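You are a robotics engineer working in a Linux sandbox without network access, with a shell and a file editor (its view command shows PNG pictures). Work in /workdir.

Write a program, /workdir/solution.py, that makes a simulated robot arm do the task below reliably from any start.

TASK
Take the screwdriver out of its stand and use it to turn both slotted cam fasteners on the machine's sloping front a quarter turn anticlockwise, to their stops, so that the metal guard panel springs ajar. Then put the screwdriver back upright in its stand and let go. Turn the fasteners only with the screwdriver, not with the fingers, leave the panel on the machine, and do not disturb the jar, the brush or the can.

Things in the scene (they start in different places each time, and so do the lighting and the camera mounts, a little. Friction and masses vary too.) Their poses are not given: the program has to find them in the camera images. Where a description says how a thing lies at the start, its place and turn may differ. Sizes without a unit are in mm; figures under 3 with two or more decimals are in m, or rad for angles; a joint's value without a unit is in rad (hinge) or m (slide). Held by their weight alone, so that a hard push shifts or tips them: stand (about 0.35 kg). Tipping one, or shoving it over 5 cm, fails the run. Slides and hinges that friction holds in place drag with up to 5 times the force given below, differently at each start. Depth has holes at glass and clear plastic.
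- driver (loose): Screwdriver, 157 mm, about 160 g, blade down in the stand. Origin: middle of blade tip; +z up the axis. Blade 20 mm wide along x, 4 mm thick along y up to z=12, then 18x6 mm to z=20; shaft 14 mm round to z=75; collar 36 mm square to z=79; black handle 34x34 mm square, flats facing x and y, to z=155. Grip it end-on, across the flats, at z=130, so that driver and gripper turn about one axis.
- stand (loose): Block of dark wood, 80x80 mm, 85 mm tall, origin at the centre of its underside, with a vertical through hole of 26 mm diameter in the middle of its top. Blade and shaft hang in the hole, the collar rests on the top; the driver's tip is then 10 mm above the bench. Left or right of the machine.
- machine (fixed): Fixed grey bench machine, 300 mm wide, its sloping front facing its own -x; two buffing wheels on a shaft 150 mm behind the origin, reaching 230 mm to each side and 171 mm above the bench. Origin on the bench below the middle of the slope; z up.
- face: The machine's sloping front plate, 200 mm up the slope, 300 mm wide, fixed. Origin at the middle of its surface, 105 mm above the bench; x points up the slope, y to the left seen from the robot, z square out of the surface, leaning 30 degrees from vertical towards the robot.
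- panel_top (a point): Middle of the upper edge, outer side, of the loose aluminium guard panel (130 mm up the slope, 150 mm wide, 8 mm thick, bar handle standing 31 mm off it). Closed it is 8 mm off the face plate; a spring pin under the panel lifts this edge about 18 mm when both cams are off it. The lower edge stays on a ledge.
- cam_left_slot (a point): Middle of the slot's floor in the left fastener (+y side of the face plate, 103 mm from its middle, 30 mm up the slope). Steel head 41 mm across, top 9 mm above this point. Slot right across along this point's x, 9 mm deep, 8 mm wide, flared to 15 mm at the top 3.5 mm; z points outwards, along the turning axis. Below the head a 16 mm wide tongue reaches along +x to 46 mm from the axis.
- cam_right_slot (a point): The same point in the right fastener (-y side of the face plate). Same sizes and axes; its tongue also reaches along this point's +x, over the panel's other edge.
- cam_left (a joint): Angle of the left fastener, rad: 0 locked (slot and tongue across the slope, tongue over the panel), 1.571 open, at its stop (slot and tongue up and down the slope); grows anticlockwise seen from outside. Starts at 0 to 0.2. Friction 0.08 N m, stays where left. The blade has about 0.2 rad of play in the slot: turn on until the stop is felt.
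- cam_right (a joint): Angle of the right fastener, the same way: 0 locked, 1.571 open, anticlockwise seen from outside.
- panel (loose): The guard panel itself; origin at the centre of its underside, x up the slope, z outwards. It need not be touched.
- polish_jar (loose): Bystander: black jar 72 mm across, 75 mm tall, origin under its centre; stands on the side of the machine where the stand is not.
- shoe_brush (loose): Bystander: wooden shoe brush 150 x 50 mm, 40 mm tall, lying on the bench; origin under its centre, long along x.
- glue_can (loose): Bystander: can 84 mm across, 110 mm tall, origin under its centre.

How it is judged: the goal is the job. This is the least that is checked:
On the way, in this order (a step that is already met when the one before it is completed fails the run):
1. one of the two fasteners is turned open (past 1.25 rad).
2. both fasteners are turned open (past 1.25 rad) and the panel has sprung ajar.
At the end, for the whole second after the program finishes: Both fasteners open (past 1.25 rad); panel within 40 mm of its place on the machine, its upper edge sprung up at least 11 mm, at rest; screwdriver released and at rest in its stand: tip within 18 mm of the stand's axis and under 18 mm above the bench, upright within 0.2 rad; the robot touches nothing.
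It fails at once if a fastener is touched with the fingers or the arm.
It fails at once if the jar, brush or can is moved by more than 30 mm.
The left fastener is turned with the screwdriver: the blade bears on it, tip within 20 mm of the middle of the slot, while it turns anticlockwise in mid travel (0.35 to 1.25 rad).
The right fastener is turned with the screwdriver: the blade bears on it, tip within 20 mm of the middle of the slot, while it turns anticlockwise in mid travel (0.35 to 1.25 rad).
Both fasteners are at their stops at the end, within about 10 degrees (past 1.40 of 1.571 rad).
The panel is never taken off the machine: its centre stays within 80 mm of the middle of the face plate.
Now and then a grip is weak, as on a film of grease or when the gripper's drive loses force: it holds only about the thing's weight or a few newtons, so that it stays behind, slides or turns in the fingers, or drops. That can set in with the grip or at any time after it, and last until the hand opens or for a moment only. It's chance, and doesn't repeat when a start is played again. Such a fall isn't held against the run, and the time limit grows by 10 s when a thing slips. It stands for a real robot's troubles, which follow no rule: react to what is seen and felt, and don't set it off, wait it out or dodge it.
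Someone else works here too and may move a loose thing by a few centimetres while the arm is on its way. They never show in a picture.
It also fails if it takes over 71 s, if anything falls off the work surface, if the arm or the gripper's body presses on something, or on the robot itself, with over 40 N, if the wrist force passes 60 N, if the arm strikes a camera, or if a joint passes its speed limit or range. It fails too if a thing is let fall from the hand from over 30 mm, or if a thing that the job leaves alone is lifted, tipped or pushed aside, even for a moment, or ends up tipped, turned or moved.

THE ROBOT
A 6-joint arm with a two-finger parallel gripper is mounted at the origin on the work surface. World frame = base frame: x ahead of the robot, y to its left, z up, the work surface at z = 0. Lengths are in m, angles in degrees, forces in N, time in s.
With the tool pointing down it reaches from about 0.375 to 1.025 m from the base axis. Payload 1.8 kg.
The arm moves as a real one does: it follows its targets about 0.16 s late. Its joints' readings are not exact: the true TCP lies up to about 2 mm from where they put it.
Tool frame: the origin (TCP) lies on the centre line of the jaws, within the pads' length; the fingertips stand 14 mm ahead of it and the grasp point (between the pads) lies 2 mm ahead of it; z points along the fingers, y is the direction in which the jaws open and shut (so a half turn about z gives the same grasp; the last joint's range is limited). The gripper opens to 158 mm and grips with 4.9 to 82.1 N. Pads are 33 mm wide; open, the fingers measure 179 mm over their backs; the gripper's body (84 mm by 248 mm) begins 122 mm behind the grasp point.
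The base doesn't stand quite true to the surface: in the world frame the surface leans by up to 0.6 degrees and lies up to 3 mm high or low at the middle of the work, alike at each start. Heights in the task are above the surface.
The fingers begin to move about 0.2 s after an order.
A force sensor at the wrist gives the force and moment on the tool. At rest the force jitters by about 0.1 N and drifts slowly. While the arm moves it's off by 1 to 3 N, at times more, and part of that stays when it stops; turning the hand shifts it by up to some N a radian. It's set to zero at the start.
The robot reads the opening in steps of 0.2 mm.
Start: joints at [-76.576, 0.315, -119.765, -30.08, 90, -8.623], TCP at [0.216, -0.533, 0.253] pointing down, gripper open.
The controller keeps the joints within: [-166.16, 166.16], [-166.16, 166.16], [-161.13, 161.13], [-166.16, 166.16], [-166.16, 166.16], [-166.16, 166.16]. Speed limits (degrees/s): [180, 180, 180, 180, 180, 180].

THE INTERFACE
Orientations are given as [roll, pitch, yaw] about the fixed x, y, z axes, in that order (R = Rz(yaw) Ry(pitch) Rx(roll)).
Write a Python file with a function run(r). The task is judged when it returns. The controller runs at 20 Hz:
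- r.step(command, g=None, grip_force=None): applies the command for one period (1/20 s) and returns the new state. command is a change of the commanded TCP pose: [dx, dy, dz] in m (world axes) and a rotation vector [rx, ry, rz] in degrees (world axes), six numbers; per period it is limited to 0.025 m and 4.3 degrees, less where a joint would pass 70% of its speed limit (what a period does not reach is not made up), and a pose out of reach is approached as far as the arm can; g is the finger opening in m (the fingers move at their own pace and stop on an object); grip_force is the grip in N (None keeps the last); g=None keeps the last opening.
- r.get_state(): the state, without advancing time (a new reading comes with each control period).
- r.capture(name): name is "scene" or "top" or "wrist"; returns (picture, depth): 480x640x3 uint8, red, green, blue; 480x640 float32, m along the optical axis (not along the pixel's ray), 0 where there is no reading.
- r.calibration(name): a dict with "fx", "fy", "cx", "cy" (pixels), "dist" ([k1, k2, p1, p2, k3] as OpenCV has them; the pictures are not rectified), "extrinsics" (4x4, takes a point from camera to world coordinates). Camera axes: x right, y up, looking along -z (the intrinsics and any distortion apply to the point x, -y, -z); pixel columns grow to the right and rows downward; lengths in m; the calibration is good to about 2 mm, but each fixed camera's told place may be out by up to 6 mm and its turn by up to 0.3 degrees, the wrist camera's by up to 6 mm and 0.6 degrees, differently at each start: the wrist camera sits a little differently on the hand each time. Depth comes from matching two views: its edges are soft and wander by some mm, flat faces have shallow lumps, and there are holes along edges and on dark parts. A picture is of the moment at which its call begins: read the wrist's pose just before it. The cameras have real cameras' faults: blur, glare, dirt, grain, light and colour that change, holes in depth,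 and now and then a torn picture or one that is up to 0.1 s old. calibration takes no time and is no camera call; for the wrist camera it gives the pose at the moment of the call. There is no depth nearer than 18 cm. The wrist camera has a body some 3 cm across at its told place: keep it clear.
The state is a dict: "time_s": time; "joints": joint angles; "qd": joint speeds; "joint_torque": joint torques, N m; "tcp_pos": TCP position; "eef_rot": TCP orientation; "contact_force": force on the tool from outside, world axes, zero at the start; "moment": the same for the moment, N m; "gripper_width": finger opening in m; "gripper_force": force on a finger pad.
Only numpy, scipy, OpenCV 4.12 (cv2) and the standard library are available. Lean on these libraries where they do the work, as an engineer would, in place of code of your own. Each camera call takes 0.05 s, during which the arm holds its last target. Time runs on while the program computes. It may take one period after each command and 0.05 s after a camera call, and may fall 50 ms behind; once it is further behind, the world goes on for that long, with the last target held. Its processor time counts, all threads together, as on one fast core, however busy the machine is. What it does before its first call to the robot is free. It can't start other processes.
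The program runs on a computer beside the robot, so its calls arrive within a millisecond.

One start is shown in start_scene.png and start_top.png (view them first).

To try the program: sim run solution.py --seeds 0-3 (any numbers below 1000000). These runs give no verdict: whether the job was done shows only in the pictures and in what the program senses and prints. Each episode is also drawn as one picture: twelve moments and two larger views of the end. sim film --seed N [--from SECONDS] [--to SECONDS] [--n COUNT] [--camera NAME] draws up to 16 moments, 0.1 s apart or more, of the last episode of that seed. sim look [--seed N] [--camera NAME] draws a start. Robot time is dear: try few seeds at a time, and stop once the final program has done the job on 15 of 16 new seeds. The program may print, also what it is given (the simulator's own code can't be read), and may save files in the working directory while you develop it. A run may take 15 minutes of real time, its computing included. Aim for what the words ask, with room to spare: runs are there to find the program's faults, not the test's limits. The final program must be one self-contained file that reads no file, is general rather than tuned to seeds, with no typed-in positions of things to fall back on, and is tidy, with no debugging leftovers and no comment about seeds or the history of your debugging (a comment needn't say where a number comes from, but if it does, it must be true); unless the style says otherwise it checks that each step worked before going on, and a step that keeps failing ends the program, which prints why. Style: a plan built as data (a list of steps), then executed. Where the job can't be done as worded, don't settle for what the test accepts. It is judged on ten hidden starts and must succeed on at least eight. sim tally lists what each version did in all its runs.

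View /workdir/start_scene.png

View /workdir/start_top.png

```bash
cd /workdir; ls -la; sim --help; sim run --help; sim look --help; sim film --help; nproc; python3 -c "import cv2,scipy,numpy;print(cv2.__version__,scipy.__version__,numpy.__version__)"; python3 -c "import matplotlib"
```

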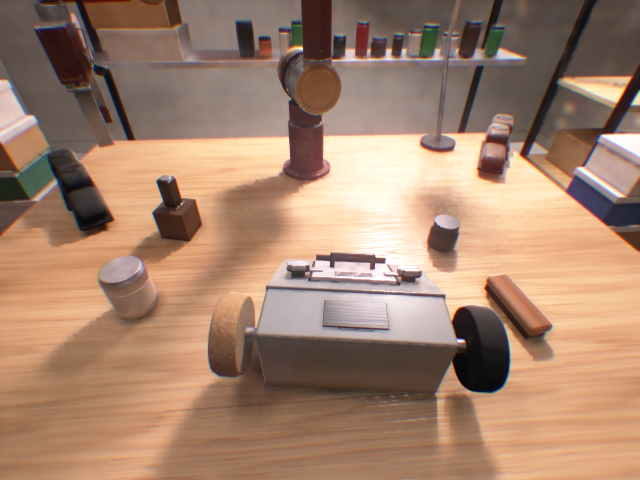

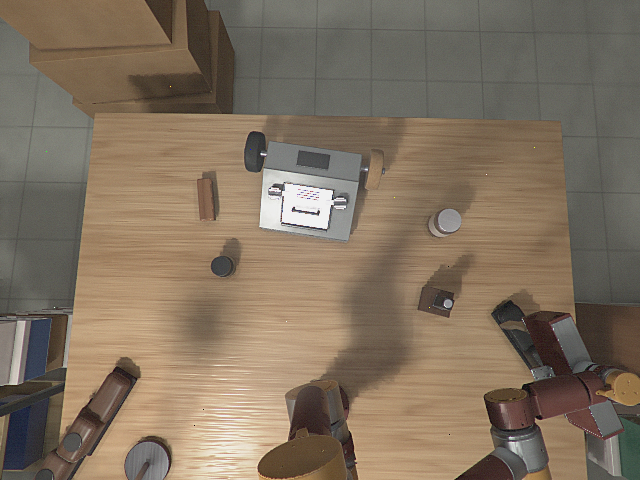

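```text
total 824
drwxr-xr-x  3 agent agent   4096 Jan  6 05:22 .
drwxr-xr-x 23 root  root    4096 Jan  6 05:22 ..
drwxr-xr-x  2 agent agent   4096 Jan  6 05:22 pics
-rw-r--r--  1 agent agent 334468 Jan  1  1970 start_scene.png
-rw-r--r--  1 agent agent 495479 Jan  1  1970 start_top.png
usage: sim [-h] {run,look,film,tally} ...

positional arguments:
  {run,look,film,tally}

options:
  -h, --help            show this help message and exit
usage: sim run [-h] [--seeds SEEDS] [--film] program

positional arguments:
  program

options:
  -h, --help     show this help message and exit
  --seeds SEEDS
  --film
usage: sim look [-h] [--seed SEED] [--camera CAMERA]

options:
  -h, --help       show this help message and exit
  --seed SEED
  --camera CAMERA
usage: sim film [-h] [--seed SEED] [--from START] [--to STOP] [--n N]
                [--camera CAMERA]

options:
  -h, --help       show this help message and exit
  --seed SEED
  --from START
  --to STOP
  --n N
  --camera CAMERA
4
4.12.0 1.16.1 2.3.5
Traceback (most recent call last):
  File "<string>", line 1, in <module>
    import matplotlib
ModuleNotFoundError: No module named 'matplotlib'
```

```bash
cd /workdir; mkdir -p data; cat > probe0.py <<'E'
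import numpy as np, pickle, time
def run(r):
    s=r.get_state(); print(s)
    d={'s':s}
    for n in ['top','scene','wrist']:
        c=r.calibration(n); im,dp=r.capture(n); d[n]=(im,dp,c); print(n,c)
    pickle.dump(d,open('data/start_%d.pkl'%int(time.time()*1000%1e9),'wb'))
E
time sim run probe0.py --seeds 0-5; ls data pics; sim look --seed 0 --camera wrist
```

```text
seed 0: ran (1.45 s)
  peaks (forces smoothed over 0.04 s; joint_speed as a share of its limit): {'wrist_N': 0.24, 'joint_speed': 0.0}
  printed:
    {'time_s': 0.0, 'joints': array([ -76.57329978,    0.60073989, -119.77965086,  -29.70113099,
             90.00255383,   -8.62354486]), 'qd': array([-0.16282521, -0.02140275,  0.06489481, -0.06071358, -0.4262336 ,
           -0.00286205]), 'joint_torque': array([ 6.67354941e-02, -2.47211760e+01,  3.07895497e+01, -5.46852204e+00,
            7.45858345e-03,  3.68043729e-03]), 'tcp_pos': array([ 0.21535114, -0.53066967,  0.24822759]), 'eef_rot': array([-179.89562105,    0.67119734,  -67.94915867]), 'contact_force': array([0., 0., 0.]), 'moment': array([-8.65814297e-05, -1.21822838e-03,  7.36919014e-04]), 'gripper_force': 0.0, 'gripper_width': 0.157878}
    top {'fx': 366.18, 'fy': 366.23, 'cx': 321.49, 'cy': 235.12, 'dist': array([-0.03299,  0.0374 ,  0.00034, -0.00014, -0.01302]), 'extrinsics': array([[-7.32334113e-03,  9.91490951e-01, -1.29969470e-01,
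             3.96594512e-01],
           [-9.99973183e-01, -7.26557644e-03,  9.18611523e-04,
            -3.64791754e-03],
           [-3.35081087e-05,  1.29972712e-01,  9.91517571e-01,
             1.23989406e+00],
           [ 0.00000000e+00,  0.00000000e+00,  0.00000000e+00,
             1.00000000e+00]])}
    scene {'fx': 330.26666666666665, 'fy': 330.26666666666665, 'cx': 319.5, 'cy': 239.5, 'dist': array([-0.0033,  0.0014,  0.    ,  0.    ,  0.    ]), 'extrinsics': array([[ 0.07043202, -0.6641831 ,  0.74424468,  1.08846629],
           [ 0.99748773,  0.04122035, -0.05761172, -0.03353213],
           [ 0.00758671,  0.74643264,  0.66541773,  0.59887995],
           [ 0.        ,  0.        ,  0.        ,  1.        ]])}
    wrist {'fx': 432.4, 'fy': 432.2, 'cx': 320.5, 'cy': 239.9, 'dist': array([-0.028 ,  0.0185,  0.    ,  0.    ,  0.    ]), 'extrinsics': array([[-0.92669819,  0.36837852,  0.07434872,  0.2632953 ],
           [-0.37580174, -0.90738275, -0.1882275 , -0.58518708],
           [-0.00187622, -0.20237046,  0.97930724,  0.46177319],
           [ 0.        ,  0.        ,  0.        ,  1.        ]])}
seed 1: ran (1.45 s)
  peaks (forces smoothed over 0.04 s; joint_speed as a share of its limit): {'wrist_N': 0.24, 'joint_speed': 0.0}
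  printed:
    {'time_s': 0.0, 'joints': array([ -76.57313337,    0.6008924 , -119.77988294,  -29.70129664,
             90.00260084,   -8.62310469]), 'qd': array([-0.21909139,  0.01826098,  0.07689542, -0.03023634, -0.26966239,
            0.06813295]), 'joint_torque': array([ 6.86323511e-02, -2.47326463e+01,  3.07938790e+01, -5.46722302e+00,
            1.71245449e-02,  8.32721834e-03]), 'tcp_pos': array([ 0.2153526 , -0.53066767,  0.24822438]), 'eef_rot': array([-179.8955469 ,    0.67140756,  -67.94943208]), 'contact_force': array([0., 0., 0.]), 'moment': array([0.01411996, 0.00941276, 0.00532056]), 'gripper_force': 0.0, 'gripper_width': 0.157878}
    top {'fx': 366.18, 'fy': 366.23, 'cx': 321.49, 'cy': 235.12, 'dist': array([-0.03299,  0.0374 ,  0.00034, -0.00014, -0.01302]), 'extrinsics': array([[-0.02001153,  0.99010138, -0.13892008,  0.37917906],
           [-0.99978458, -0.02058249, -0.00267443,  0.00688336],
           [-0.00550728,  0.13883663,  0.99029998,  1.26104901],
           [ 0.        ,  0.        ,  0.        ,  1.        ]])}
    scene {'fx': 330.26666666666665, 'fy': 330.26666666666665, 'cx': 319.5, 'cy': 239.5, 'dist': array([-0.0033,  0.0014,  0.    ,  0.    ,  0.    ]), 'extrinsics': array([[ 0.12376321, -0.63234188,  0.76473944,  1.09109493],
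           [ 0.99226661,  0.07151042, -0.10145556, -0.05487082],
           [ 0.00946776,  0.77138188,  0.63630209,  0.56045196],
           [ 0.        ,  0.        ,  0.        ,  1.        ]])}
    wrist {'fx': 432.4, 'fy': 432.2, 'cx': 320.5, 'cy': 239.9, 'dist': array([-0.028 ,  0.0185,  0.    ,  0.    ,  0.    ]), 'extrinsics': array([[-0.92669819,  0.36837852,  0.07434872,  0.26329317],
           [-0.37580174, -0.90738275, -0.1882275 , -0.58518764],
           [-0.00187622, -0.20237046,  0.97930724,  0.46177419],
           [ 0.        ,  0.        ,  0.        ,  1.        ]])}
seed 2: ran (1.45 s)
  peaks (forces smoothed over 0.04 s; joint_speed as a share of its limit): {'wrist_N': 0.24, 'joint_speed': 0.0}
  printed:
    {'time_s': 0.0, 'joints': array([ -76.57290938,    0.60089809, -119.77977591,  -29.70114651,
             90.00241979,   -8.62297118]), 'qd': array([-0.22923796, -0.03253955,  0.19811796,  0.00250689, -0.30908772,
           -0.06269053]), 'joint_torque': array([ 6.67669175e-02, -2.47403567e+01,  3.07892079e+01, -5.46869642e+00,
            8.25228856e-03, -6.11932842e-03]), 'tcp_pos': array([ 0.21535382, -0.53066721,  0.24822486]), 'eef_rot': array([-179.89572015,    0.67148319,  -67.94934148]), 'contact_force': array([0., 0., 0.]), 'moment': array([-0.00021676,  0.00205132,  0.00154689]), 'gripper_force': 0.0, 'gripper_width': 0.157878}
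    top {'fx': 366.18, 'fy': 366.23, 'cx': 321.49, 'cy': 235.12, 'dist': array([-0.03299,  0.0374 ,  0.00034, -0.00014, -0.01302]), 'extrinsics': array([[ 0.01460116,  0.99081969, -0.13439919,  0.3906312 ],
           [-0.99958487,  0.017803  ,  0.02265244,  0.02382831],
           [ 0.02483719,  0.13401264,  0.99066832,  1.26634246],
           [ 0.        ,  0.        ,  0.        ,  1.        ]])}
    scene {'fx': 330.26666666666665, 'fy': 330.26666666666665, 'cx': 319.5, 'cy': 239.5, 'dist': array([-0.0033,  0.0014,  0.    ,  0.    ,  0.    ]), 'extrinsics': array([[ 0.05370263, -0.65468793,  0.75398922,  1.1077134 ],
           [ 0.9984438 ,  0.04657306, -0.0306745 , -0.02734732],
           [-0.01503336,  0.75446316,  0.6561702 ,  0.58457855],
           [ 0.        ,  0.        ,  0.        ,  1.        ]])}
    wrist {'fx': 432.4, 'fy': 432.2, 'cx': 320.5, 'cy': 239.9, 'dist': array([-0.028 ,  0.0185,  0.    ,  0.    ,  0.    ]), 'extrinsics': array([[-0.92669819,  0.36837852,  0.07434872,  0.26329382],
           [-0.37580174, -0.90738275, -0.1882275 , -0.58518752],
           [-0.00187622, -0.20237046,  0.97930724,  0.46177383],
           [ 0.        ,  0.        ,  0.        ,  1.        ]])}
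seed 3: ran (1.45 s)
  peaks (forces smoothed over 0.04 s; joint_speed as a share of its limit): {'wrist_N': 0.24, 'joint_speed': 0.0}
  printed:
    {'time_s': 0.0, 'joints': array([ -76.57307078,    0.60086815, -119.77994212,  -29.70116542,
             90.00282482,   -8.62319238]), 'qd': array([-0.24263762,  0.0445714 ,  0.15528079,  0.01870354, -0.37446334,
           -0.04358305]), 'joint_torque': array([ 5.94458211e-02, -2.47533110e+01,  3.07872373e+01, -5.45888295e+00,
            1.23799879e-02, -1.07283537e-03]), 'tcp_pos': array([ 0.21535402, -0.53066603,  0.24822359]), 'eef_rot': array([-179.89529952,    0.67153809,  -67.94928157]), 'contact_force': array([0., 0., 0.]), 'moment': array([-0.01111586,  0.00174105,  0.0084739 ]), 'gripper_force': 0.0, 'gripper_width': 0.157878}
    top {'fx': 366.18, 'fy': 366.23, 'cx': 321.49, 'cy': 235.12, 'dist': array([-0.03299,  0.0374 ,  0.00034, -0.00014, -0.01302]), 'extrinsics': array([[ 0.02326257,  0.99428496, -0.10419346,  0.40366464],
           [-0.99968237,  0.02212395, -0.01207053,  0.00702836],
           [-0.00969638,  0.10444116,  0.9944838 ,  1.26716403],
           [ 0.        ,  0.        ,  0.        ,  1.        ]])}
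    scene {'fx': 330.26666666666665, 'fy': 330.26666666666665, 'cx': 319.5, 'cy': 239.5, 'dist': array([-0.0033,  0.0014,  0.    ,  0.    ,  0.    ]), 'extrinsics': array([[ 0.07558216, -0.6555702 ,  0.75134216,  1.10694264],
           [ 0.99712996,  0.05299988, -0.05406337, -0.04279052],
           [-0.00437871,  0.75327201,  0.65769454,  0.58582657],
           [ 0.        ,  0.        ,  0.        ,  1.        ]])}
    wrist {'fx': 432.4, 'fy': 432.2, 'cx': 320.5, 'cy': 239.9, 'dist': array([-0.028 ,  0.0185,  0.    ,  0.    ,  0.    ]), 'extrinsics': array([[-0.92669819,  0.36837852,  0.07434872,  0.26329484],
           [-0.37580174, -0.90738275, -0.1882275 , -0.58518655],
           [-0.00187622, -0.20237046,  0.97930724,  0.46177398],
           [ 0.        ,  0.        ,  0.        ,  1.        ]])}
seed 4: ran (1.45 s)
  peaks (forces smoothed over 0.04 s; joint_speed as a share of its limit): {'wrist_N': 0.24, 'joint_speed': 0.0}
  printed:
    {'time_s': 0.0, 'joints': array([ -76.57309415,    0.6008994 , -119.7798229 ,  -29.70103199,
             90.00263556,   -8.62320372]), 'qd': array([-0.2124054 ,  0.02318517,  0.12323304, -0.06316896, -0.39594378,
            0.01649257]), 'joint_torque': array([ 6.52414416e-02, -2.47471436e+01,  3.07871981e+01, -5.46522762e+00,
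            4.29577942e-04, -4.60509212e-03]), 'tcp_pos': array([ 0.21535294, -0.53066667,  0.24822399]), 'eef_rot': array([-179.89547969,    0.6716114 ,  -67.94929347]), 'contact_force': array([0., 0., 0.]), 'moment': array([ 0.00197187, -0.00368805,  0.01725825]), 'gripper_force': 0.0, 'gripper_width': 0.157878}
    top {'fx': 366.18, 'fy': 366.23, 'cx': 321.49, 'cy': 235.12, 'dist': array([-0.03299,  0.0374 ,  0.00034, -0.00014, -0.01302]), 'extrinsics': array([[ 0.01186016,  0.98991461, -0.14116796,  0.3802496 ],
           [-0.99980022,  0.0094683 , -0.017603  , -0.00622614],
           [-0.01608885,  0.14134853,  0.98982915,  1.26440769],
           [ 0.        ,  0.        ,  0.        ,  1.        ]])}
    scene {'fx': 330.26666666666665, 'fy': 330.26666666666665, 'cx': 319.5, 'cy': 239.5, 'dist': array([-0.0033,  0.0014,  0.    ,  0.    ,  0.    ]), 'extrinsics': array([[ 0.07972246, -0.62867386,  0.77357192,  1.10451256],
           [ 0.99679944,  0.0548977 , -0.05811296, -0.01770699],
           [-0.00593322,  0.77572896,  0.63103833,  0.58552639],
           [ 0.        ,  0.        ,  0.        ,  1.        ]])}
    wrist {'fx': 432.4, 'fy': 432.2, 'cx': 320.5, 'cy': 239.9, 'dist': array([-0.028 ,  0.0185,  0.    ,  0.    ,  0.    ]), 'extrinsics': array([[-0.92669819,  0.36837852,  0.07434872,  0.26329206],
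           [-0.37580174, -0.90738275, -0.1882275 , -0.58518827],
           [-0.00187622, -0.20237046,  0.97930724,  0.46177441],
           [ 0.        ,  0.        ,  0.        ,  1.        ]])}
seed 5: ran (1.45 s)
  peaks (forces smoothed over 0.04 s; joint_speed as a share of its limit): {'wrist_N': 0.24, 'joint_speed': 0.0}
  printed:
    {'time_s': 0.0, 'joints': array([ -76.57305824,    0.60072295, -119.77986617,  -29.7014192 ,
             90.00266717,   -8.62341282]), 'qd': array([-0.18140332,  0.08978921,  0.10670847, -0.09947151, -0.33331268,
           -0.00414136]), 'joint_torque': array([ 6.61066635e-02, -2.47631753e+01,  3.07784368e+01, -5.46119597e+00,
           -1.91811961e-03,  4.25391653e-03]), 'tcp_pos': array([ 0.21535384, -0.53066822,  0.24822664]), 'eef_rot': array([-179.89552402,    0.67109177,  -67.94904937]), 'contact_force': array([0., 0., 0.]), 'moment': array([-0.01660918, -0.00584163, -0.001417  ]), 'gripper_force': 0.0, 'gripper_width': 0.157878}
    top {'fx': 366.18, 'fy': 366.23, 'cx': 321.49, 'cy': 235.12, 'dist': array([-0.03299,  0.0374 ,  0.00034, -0.00014, -0.01302]), 'extrinsics': array([[-0.01606083,  0.9919678 , -0.12546686,  0.38909395],
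           [-0.9997577 , -0.01404296,  0.01695096,  0.01874396],
           [ 0.01505288,  0.1257087 ,  0.99195299,  1.25209128],
           [ 0.        ,  0.        ,  0.        ,  1.        ]])}
    scene {'fx': 330.26666666666665, 'fy': 330.26666666666665, 'cx': 319.5, 'cy': 239.5, 'dist': array([-0.0033,  0.0014,  0.    ,  0.    ,  0.    ]), 'extrinsics': array([[ 0.07412859, -0.65365329,  0.75315491,  1.09473723],
           [ 0.99709639,  0.03538204, -0.0674307 , -0.04570931],
           [ 0.01742814,  0.75596659,  0.65437816,  0.58470277],
           [ 0.        ,  0.        ,  0.        ,  1.        ]])}
    wrist {'fx': 432.4, 'fy': 432.2, 'cx': 320.5, 'cy': 239.9, 'dist': array([-0.028 ,  0.0185,  0.    ,  0.    ,  0.    ]), 'extrinsics': array([[-0.92669819,  0.36837852,  0.07434872,  0.26329527],
           [-0.37580174, -0.90738275, -0.1882275 , -0.58518696],
           [-0.00187622, -0.20237046,  0.97930724,  0.46177331],
           [ 0.        ,  0.        ,  0.        ,  1.        ]])}
6 run
data:
start_212992571.pkl
start_212992613.pkl
start_212992615.pkl
start_212995932.pkl
start_212996274.pkl

pics:
picture: /workdir/pics/look_1.png

real	0m8.267s
user	0m0.021s
sys	0m0.007s
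```

```bash
cd /workdir; cat > v0.py <<'E'
import pickle,glob,cv2,numpy as np
fs=sorted(glob.glob('data/start_*'))
ims=[pickle.load(open(f,'rb')) for f in fs]
T=[d['top'][0][...,::-1] for d in ims]
while len(T)<6:T.append(T[0]*0)
cv2.imwrite('pics/a.png',np.vstack([np.hstack(T[:3]),np.hstack(T[3:6])]))
def cloud(dp,c):
    K=np.array([[c['fx'],0,c['cx']],[0,c['fy'],c['cy']],[0,0,1]])
    u,v=np.meshgrid(np.arange(640.),np.arange(480.))
    n=cv2.undistortPoints(np.stack([u,v],-1).reshape(-1,1,2),K,c['dist']).reshape(480,640,2)
    p=np.stack([n[...,0]*dp,-n[...,1]*dp,-dp],-1)
    E=c['extrinsics'];return p@E[:3,:3].T+E[:3,3]
out=[]
for d in ims[:2]:
  row=[]
  for n in ['top','scene']:
    P=cloud(d[n][1],d[n][2]);z=cv2.applyColorMap(np.clip((P[...,2]+.02)/.22*255,0,255).astype(np.uint8),cv2.COLORMAP_TURBO);z[d[n][1]==0]=0;row.append(z)
  out.append(np.hstack(row))
cv2.imwrite('pics/b.png',np.vstack(out))
E
python3 v0.py
```

View /workdir/pics/a.png

View /workdir/pics/b.png

View /workdir/pics/look_1.png

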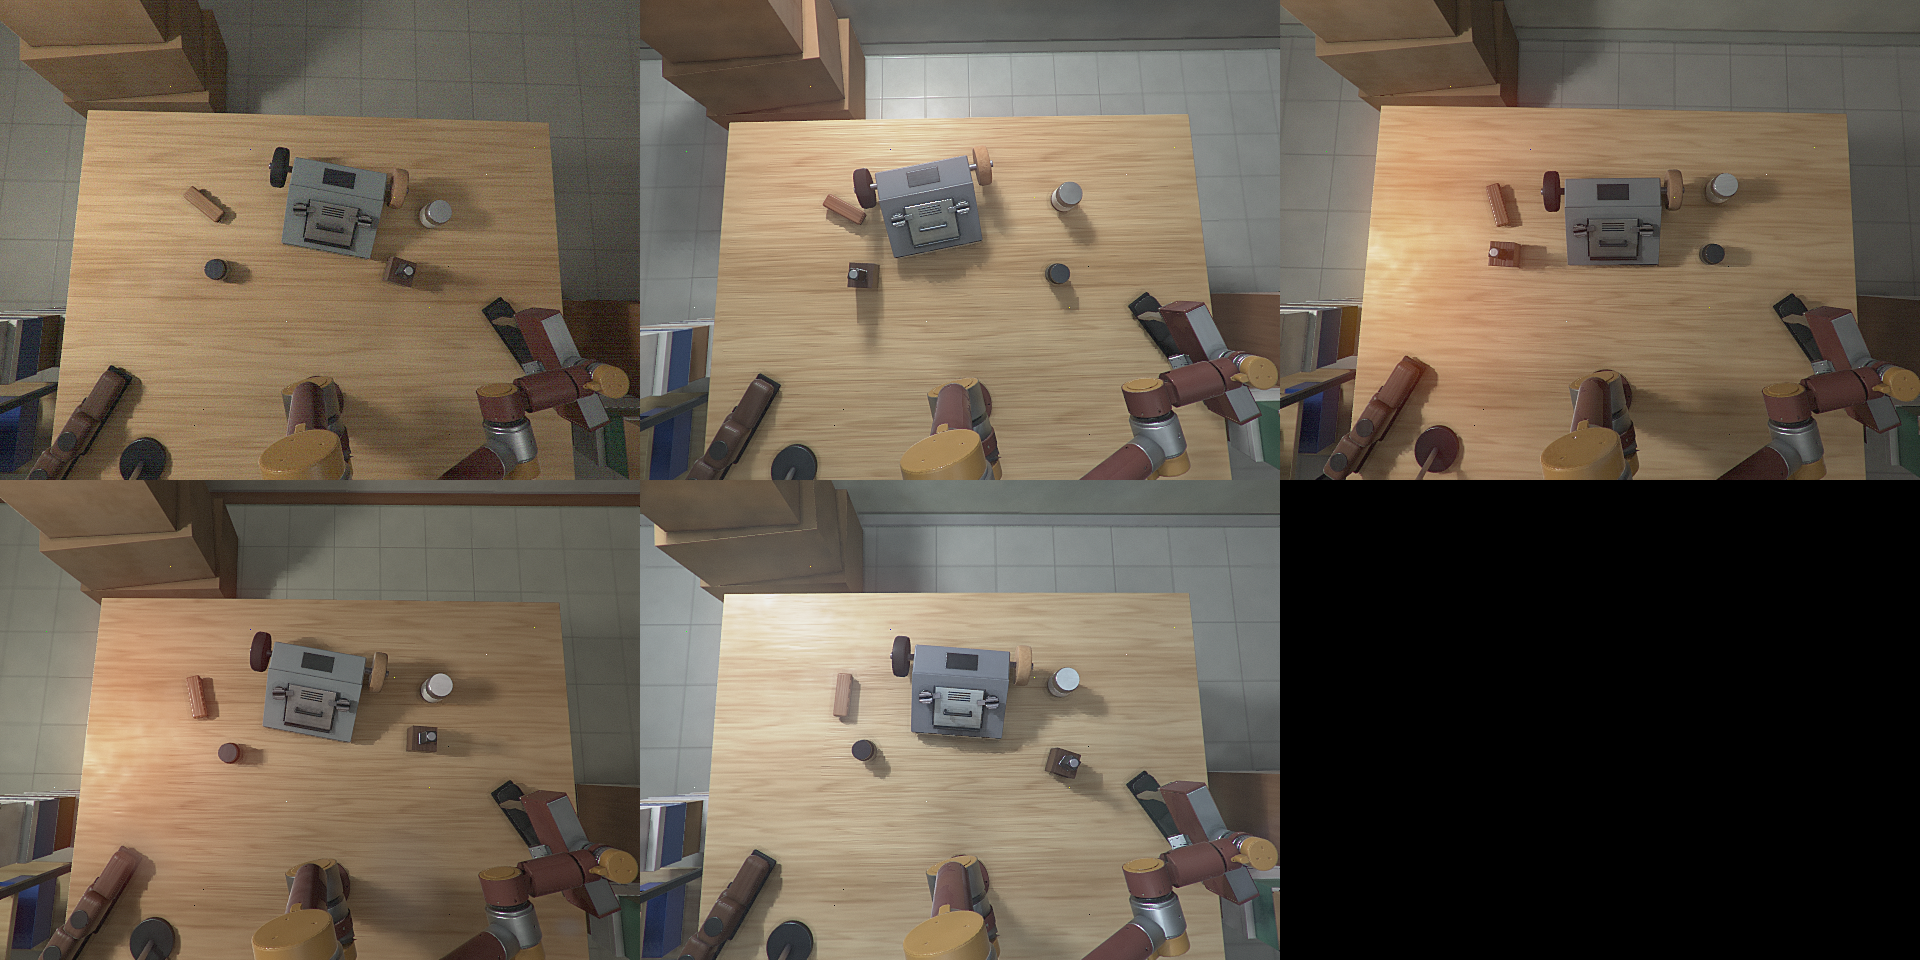

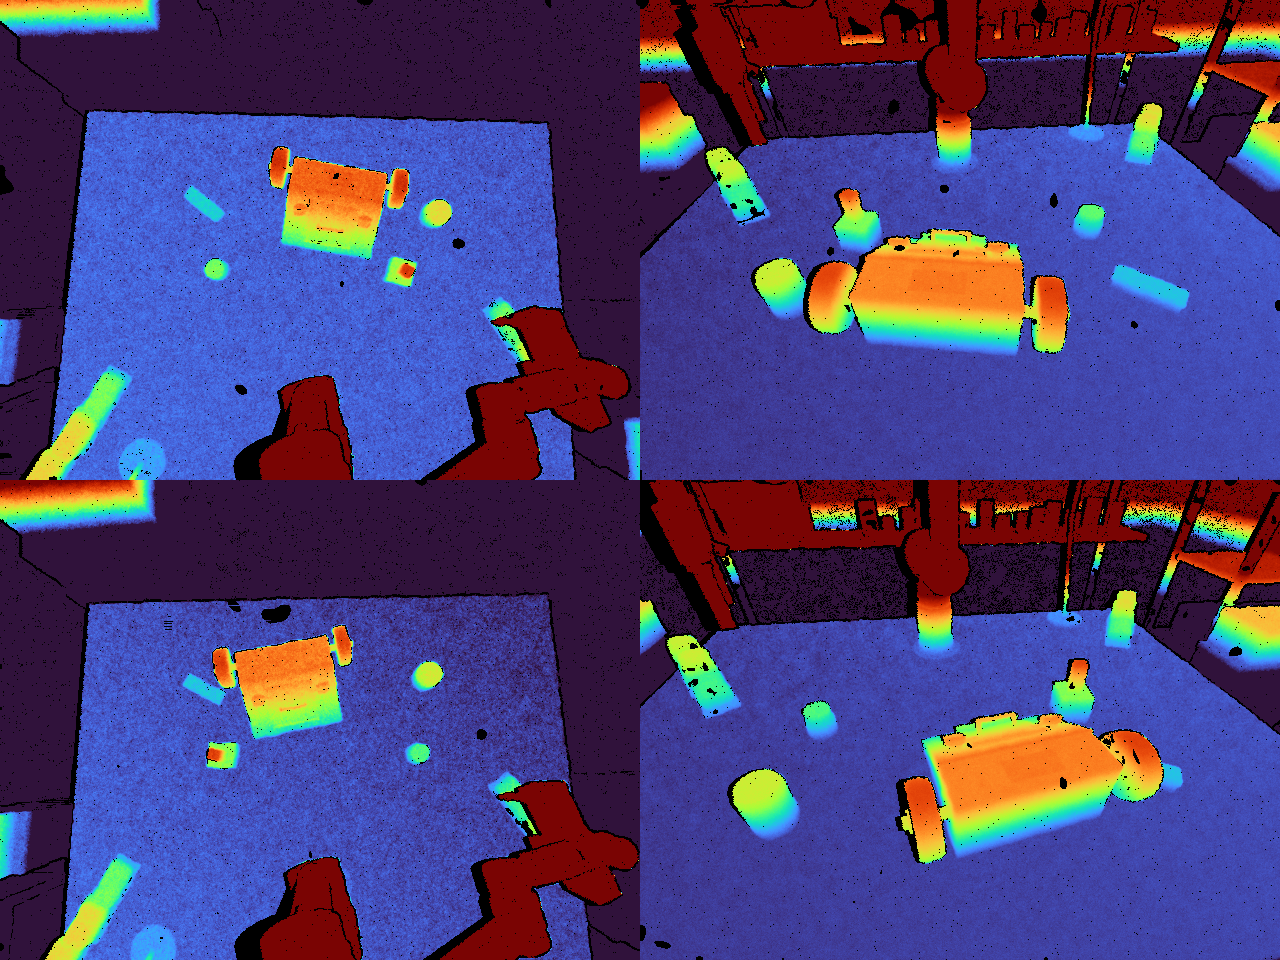

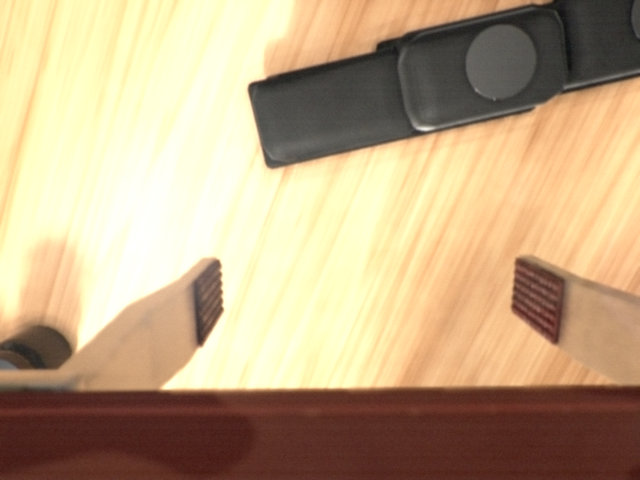

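```bash
cd /workdir; cat > base.py <<'E'
import numpy as np, cv2, pickle, time
from scipy.spatial.transform import Rotation as Rot
_rays={}
def rays(c):
    key=(c['fx'],c['cx'])
    if key not in _rays:
        K=np.array([[c['fx'],0,c['cx']],[0,c['fy'],c['cy']],[0,0,1]])
        u,v=np.meshgrid(np.arange(640.),np.arange(480.))
        n=cv2.undistortPoints(np.stack([u,v],-1).reshape(-1,1,2),K,np.array(c['dist'])).reshape(480,640,2)
        _rays[key]=np.dstack([n[...,0],-n[...,1],-np.ones((480,640))]).astype(np.float32)
    return _rays[key]
def cloud(dp,c,E=None):
    E=c['extrinsics'] if E is None else E
    return (rays(c)*dp[...,None])@E[:3,:3].T+E[:3,3]
def fitplane(P,tols):
    keep=np.ones(len(P),bool)
    for t in tols:
        c=P[keep].mean(0); n=np.linalg.eigh(np.cov((P[keep]-c).T))[1][:,0]; n=n*np.sign(n[2])
        keep=abs((P-c)@n)<t
    return c,n,keep
def coarse(dp,c):
    P=cloud(dp,c); ok=(dp>0)&(np.hypot(P[...,0],P[...,1])>.3)&(P[...,0]>.2)&(abs(P[...,1])<.55)&(P[...,0]<1.)
    b,n,_=fitplane(P[ok&(abs(P[...,2])<.025)][::7],[.01,.006,.006])
    H=(P-b)@n
    k,lab,st,_=cv2.connectedComponentsWithStats((ok&(H>.045)&(H<.2)).astype(np.uint8))
    m=lab==1+np.argmax(st[1:,4])
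    Q=P[m&(H>.06)&(H<.145)]
    best=None
    for yaw in np.radians(np.arange(-60,61,1.)):
        nn=np.array([-.5*np.cos(yaw),-.5*np.sin(yaw),.866]); d=Q@nn
        h,e=np.histogram(d,np.arange(d.min(),d.max()+.002,.002)); h=np.convolve(h,[1,1,1],'same'); i=h.argmax()
        if best is None or h[i]>best[0]: best=(h[i],yaw,nn,e[i]+.001)
    _,yaw,nn,d=best
    I=Q[abs(Q@nn-d)<.005]; ey=np.array([-np.sin(yaw),np.cos(yaw),0]); ex=np.cross(ey,nn)
    y=np.percentile(I@ey,[2,98]); o=I.mean(0); o=o+ey*(y.mean()-o@ey); o=o+ex*(.105-(o-b)@n)/(ex@n)
    k,lab,st,_=cv2.connectedComponentsWithStats((ok&(H>.14)&(H<.19)&~m).astype(np.uint8))
    cands=[]
    for i in range(1,k):
        if 30<st[i,4]<400:
            p=np.median(P[lab==i],0); cands.append(p)
    return dict(b=b,n=n,face=o,R=np.c_[ex,ey,nn],yaw=np.degrees(yaw),w=y[1]-y[0],cands=cands)
def pose(s): return np.array(s['tcp_pos']),Rot.from_euler('xyz',s['eef_rot'],degrees=True)
class Arm:
    def __init__(s,r): s.r=r; s.log=[]; s.shots=[]
    def step(s,dp=(0,0,0),dr=(0,0,0),g=None,f=None):
        st=s.r.step(np.r_[dp,np.degrees(dr)],g,f); s.log.append((np.r_[dp,dr],st)); return st
    def wait(s,n,**k):
        for _ in range(n): s.step(**k)
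    def move(s,p,R,v=.35,w=70,fix=1,**k):
        for it in range(1+fix):
            p0,R0=pose(s.r.get_state()); dp=p-p0; dr=(R*R0.inv()).as_rotvec()
            T=max(np.linalg.norm(dp)/v*1.5,np.degrees(np.linalg.norm(dr))/w*1.5,np.sqrt(np.linalg.norm(dp)*6/1.5),.1); n=int(np.ceil(T*20))
            u=np.linspace(0,1,n+1); u=u*u*(3-2*u)
            for d in np.diff(u): s.step(dp*d,dr*d,**k)
            s.wait(8)
    def shot(s,name,tag):
        st=s.r.get_state(); c=s.r.calibration(name); im,dp=s.r.capture(name); s.shots.append((tag,name,im,dp,c,st)); return im,dp,c
def down(yaw): return Rot.from_euler('xyz',[180,0,yaw],degrees=True)
E
cat > t.py <<'E'
from base import *
import glob
np.set_printoptions(precision=4,suppress=True)
for f in sorted(glob.glob('data/start_*')):
    d=pickle.load(open(f,'rb')); t=time.time();c=coarse(*d['top'][1:]); print(c['face'],c['yaw'],c['w'],c['cands'],c['n'],c['b'],time.time()-t)
p,R=pose(d['s']);E=d['wrist'][2]['extrinsics'];print(R.inv().apply(E[:3,3]-p));print(R.inv().as_matrix()@E[:3,:3])
E
python3 t.py
cat base.py > probe1.py; cat >> probe1.py <<'E'
def run(r):
    a=Arm(r); im,dp,c=a.shot('top','start'); a.shot('scene','start'); C=coarse(dp,c); print(C)
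    F=Rot.from_matrix(C['R']); n=C['R'][:,2]; h=C['cands'][0]
    mid=C['face']+C['R']@[.03,0,.02]
    a.move(np.array([.42,-.3,.33]),down(-35),fix=0)
    for roll in (-90,0,90):
        a.move(mid+n*.13,F*down(roll)); a.shot('wrist','face%d'%roll); print(r.get_state()['joints'])
    a.move(mid+n*.07,F*down(0)); a.shot('wrist','facenear')
    a.move(mid+n*.13+[0,0,.05],down(0),fix=0)
    for yaw in (0,90):
        a.move(h+[0,0,.07],down(yaw-45)); a.shot('wrist','drv%d'%yaw)
    a.move(h+[0,0,.03],down(0)); a.shot('wrist','drvnear')
    a.move(h+[-.0,-np.sign(h[1])*.06,.07],down(0)); a.shot('wrist','drvside')
    pickle.dump((a.shots,a.log,C),open('data/p1_%d.pkl'%int(C['face'][0]*1e5),'wb'))
E
sim run probe1.py --seeds 0-2; ls data pics
```

```text
[ 0.5818 -0.0008  0.1089] -14.999999999999998 0.23136701567706447 [array([ 0.438 , -0.2593,  0.1672])] [ 0.001  -0.0021  1.    ] [0.5793 0.0195 0.0039] 0.07142376899719238
[0.5827 0.0747 0.1017] 18.0 0.23322870499876117 [array([0.4223, 0.3344, 0.1637])] [ 0.0063 -0.0071  1.    ] [ 0.5713 -0.0308 -0.0039] 0.033113718032836914
[ 0.5104 -0.0453  0.1078] 9.0 0.22657292917190502 [array([0.4605, 0.3428, 0.1661])] [0.0049 0.0012 1.    ] [ 0.5931 -0.0016  0.0024] 0.024857044219970703
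[0.5601 0.0228 0.101 ] -3.0000000000000004 0.22677233082329343 [array([ 0.4771, -0.3148,  0.1586])] [ 0.0064 -0.0014  1.    ] [ 0.5757 -0.0093 -0.0041] 0.02635669708251953
[ 0.5465 -0.0158  0.1041] 1.0 0.23446912724967717 [array([ 0.3816, -0.3267,  0.1624])] [ 0.0048 -0.0031  1.    ] [ 0.5803  0.0042 -0.001 ] 0.026710033416748047
[ 0.066  -0.0244 -0.2143]
[[ 0.0004  0.9816  0.1909]
 [ 1.     -0.0004 -0.    ]
 [ 0.      0.1909 -0.9816]]
seed 0: ran (24.6 s)
  peaks (forces smoothed over 0.04 s; joint_speed as a share of its limit): {'wrist_N': 2.31, 'joint_speed': 0.69}
  printed:
    {'b': array([0.57359279, 0.01378651, 0.00148273]), 'n': array([ 0.00480902, -0.00340654,  0.99998263]), 'face': array([ 0.59151798, -0.01088195,  0.10631432]), 'R': array([[ 0.82815992,  0.2923717 , -0.47815238],
           [-0.2531939 ,  0.95630476,  0.14618585],
           [ 0.5       ,  0.        ,  0.866     ]]), 'yaw': np.float64(-17.0), 'w': np.float64(0.22797532823665856), 'cands': [array([0.51233289, 0.34202082, 0.1663884 ])]}
    [  -5.69201579   -1.36797652 -147.61988436  -85.65848573   84.32109667
       99.82573182]
    [  -5.68767436   -1.61198659 -147.38791361  -85.37328618   84.43825082
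        9.76477808]
    [  -5.8272337    -1.34748452 -147.63257976  -85.66133688   84.44751875
      -80.22446725]
seed 1: ran (24.35 s)
  peaks (forces smoothed over 0.04 s; joint_speed as a share of its limit): {'wrist_N': 2.31, 'joint_speed': 0.69}
  printed:
    {'b': array([ 0.57127068, -0.03080364, -0.00394172]), 'n': array([ 0.00627691, -0.00714313,  0.99995479]), 'face': array([0.58268398, 0.07468837, 0.10174496]), 'R': array([[ 0.82361494, -0.30901699, -0.47552826],
           [ 0.26760872,  0.95105652, -0.1545085 ],
           [ 0.5       ,  0.        ,  0.866     ]]), 'yaw': np.float64(18.0), 'w': np.float64(0.23322870499876117), 'cands': [array([0.42225125, 0.3343666 , 0.16367884])]}
    [ -10.3975843    -4.06630256 -149.22373035  -81.99506041  103.75623044
       64.9042886 ]
    [ -10.39287084   -4.24412194 -149.07718179  -81.84792796  103.7406026
      -25.14767321]
    [ -10.53053234   -4.27600862 -149.04437735  -81.67810255  103.81878044
     -115.12780598]
seed 2: ran (24.25 s)
  peaks (forces smoothed over 0.04 s; joint_speed as a share of its limit): {'wrist_N': 2.31, 'joint_speed': 0.69}
  printed:
    {'b': array([0.57934782, 0.01950789, 0.00390863]), 'n': array([ 9.66740325e-04, -2.09352407e-03,  9.99997341e-01]), 'face': array([ 0.58176466, -0.00080259,  0.10886405]), 'R': array([[ 0.83649177,  0.25881905, -0.48296291],
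           [-0.22413729,  0.96592583,  0.12940952],
           [ 0.5       ,  0.        ,  0.866     ]]), 'yaw': np.float64(-14.999999999999998), 'w': np.float64(0.23136701567706447), 'cands': [array([ 0.43798285, -0.25926002,  0.16724507])]}
    [  -5.33976213   -3.30590956 -148.88605836  -85.11835163   85.1359265
       98.38764067]
    [  -5.33455134   -3.58538551 -148.65689876  -84.85044025   85.27041378
        8.32466201]
    [  -5.46301407   -3.26907721 -148.88184731  -85.16412356   85.17562581
      -81.66136826]
seed 0 drawn, picture: /workdir/pics/film_9_0.png
seed 1 drawn, picture: /workdir/pics/film_9_1.png
seed 2 drawn, picture: /workdir/pics/film_9_2.png
3 run
data:
p1_58176.pkl
p1_58268.pkl
p1_59151.pkl
start_212992571.pkl
start_212992613.pkl
start_212992615.pkl
start_212995932.pkl
start_212996274.pkl

pics:
a.png
b.png
film_9_0.png
film_9_1.png
film_9_2.png
look_1.png
```

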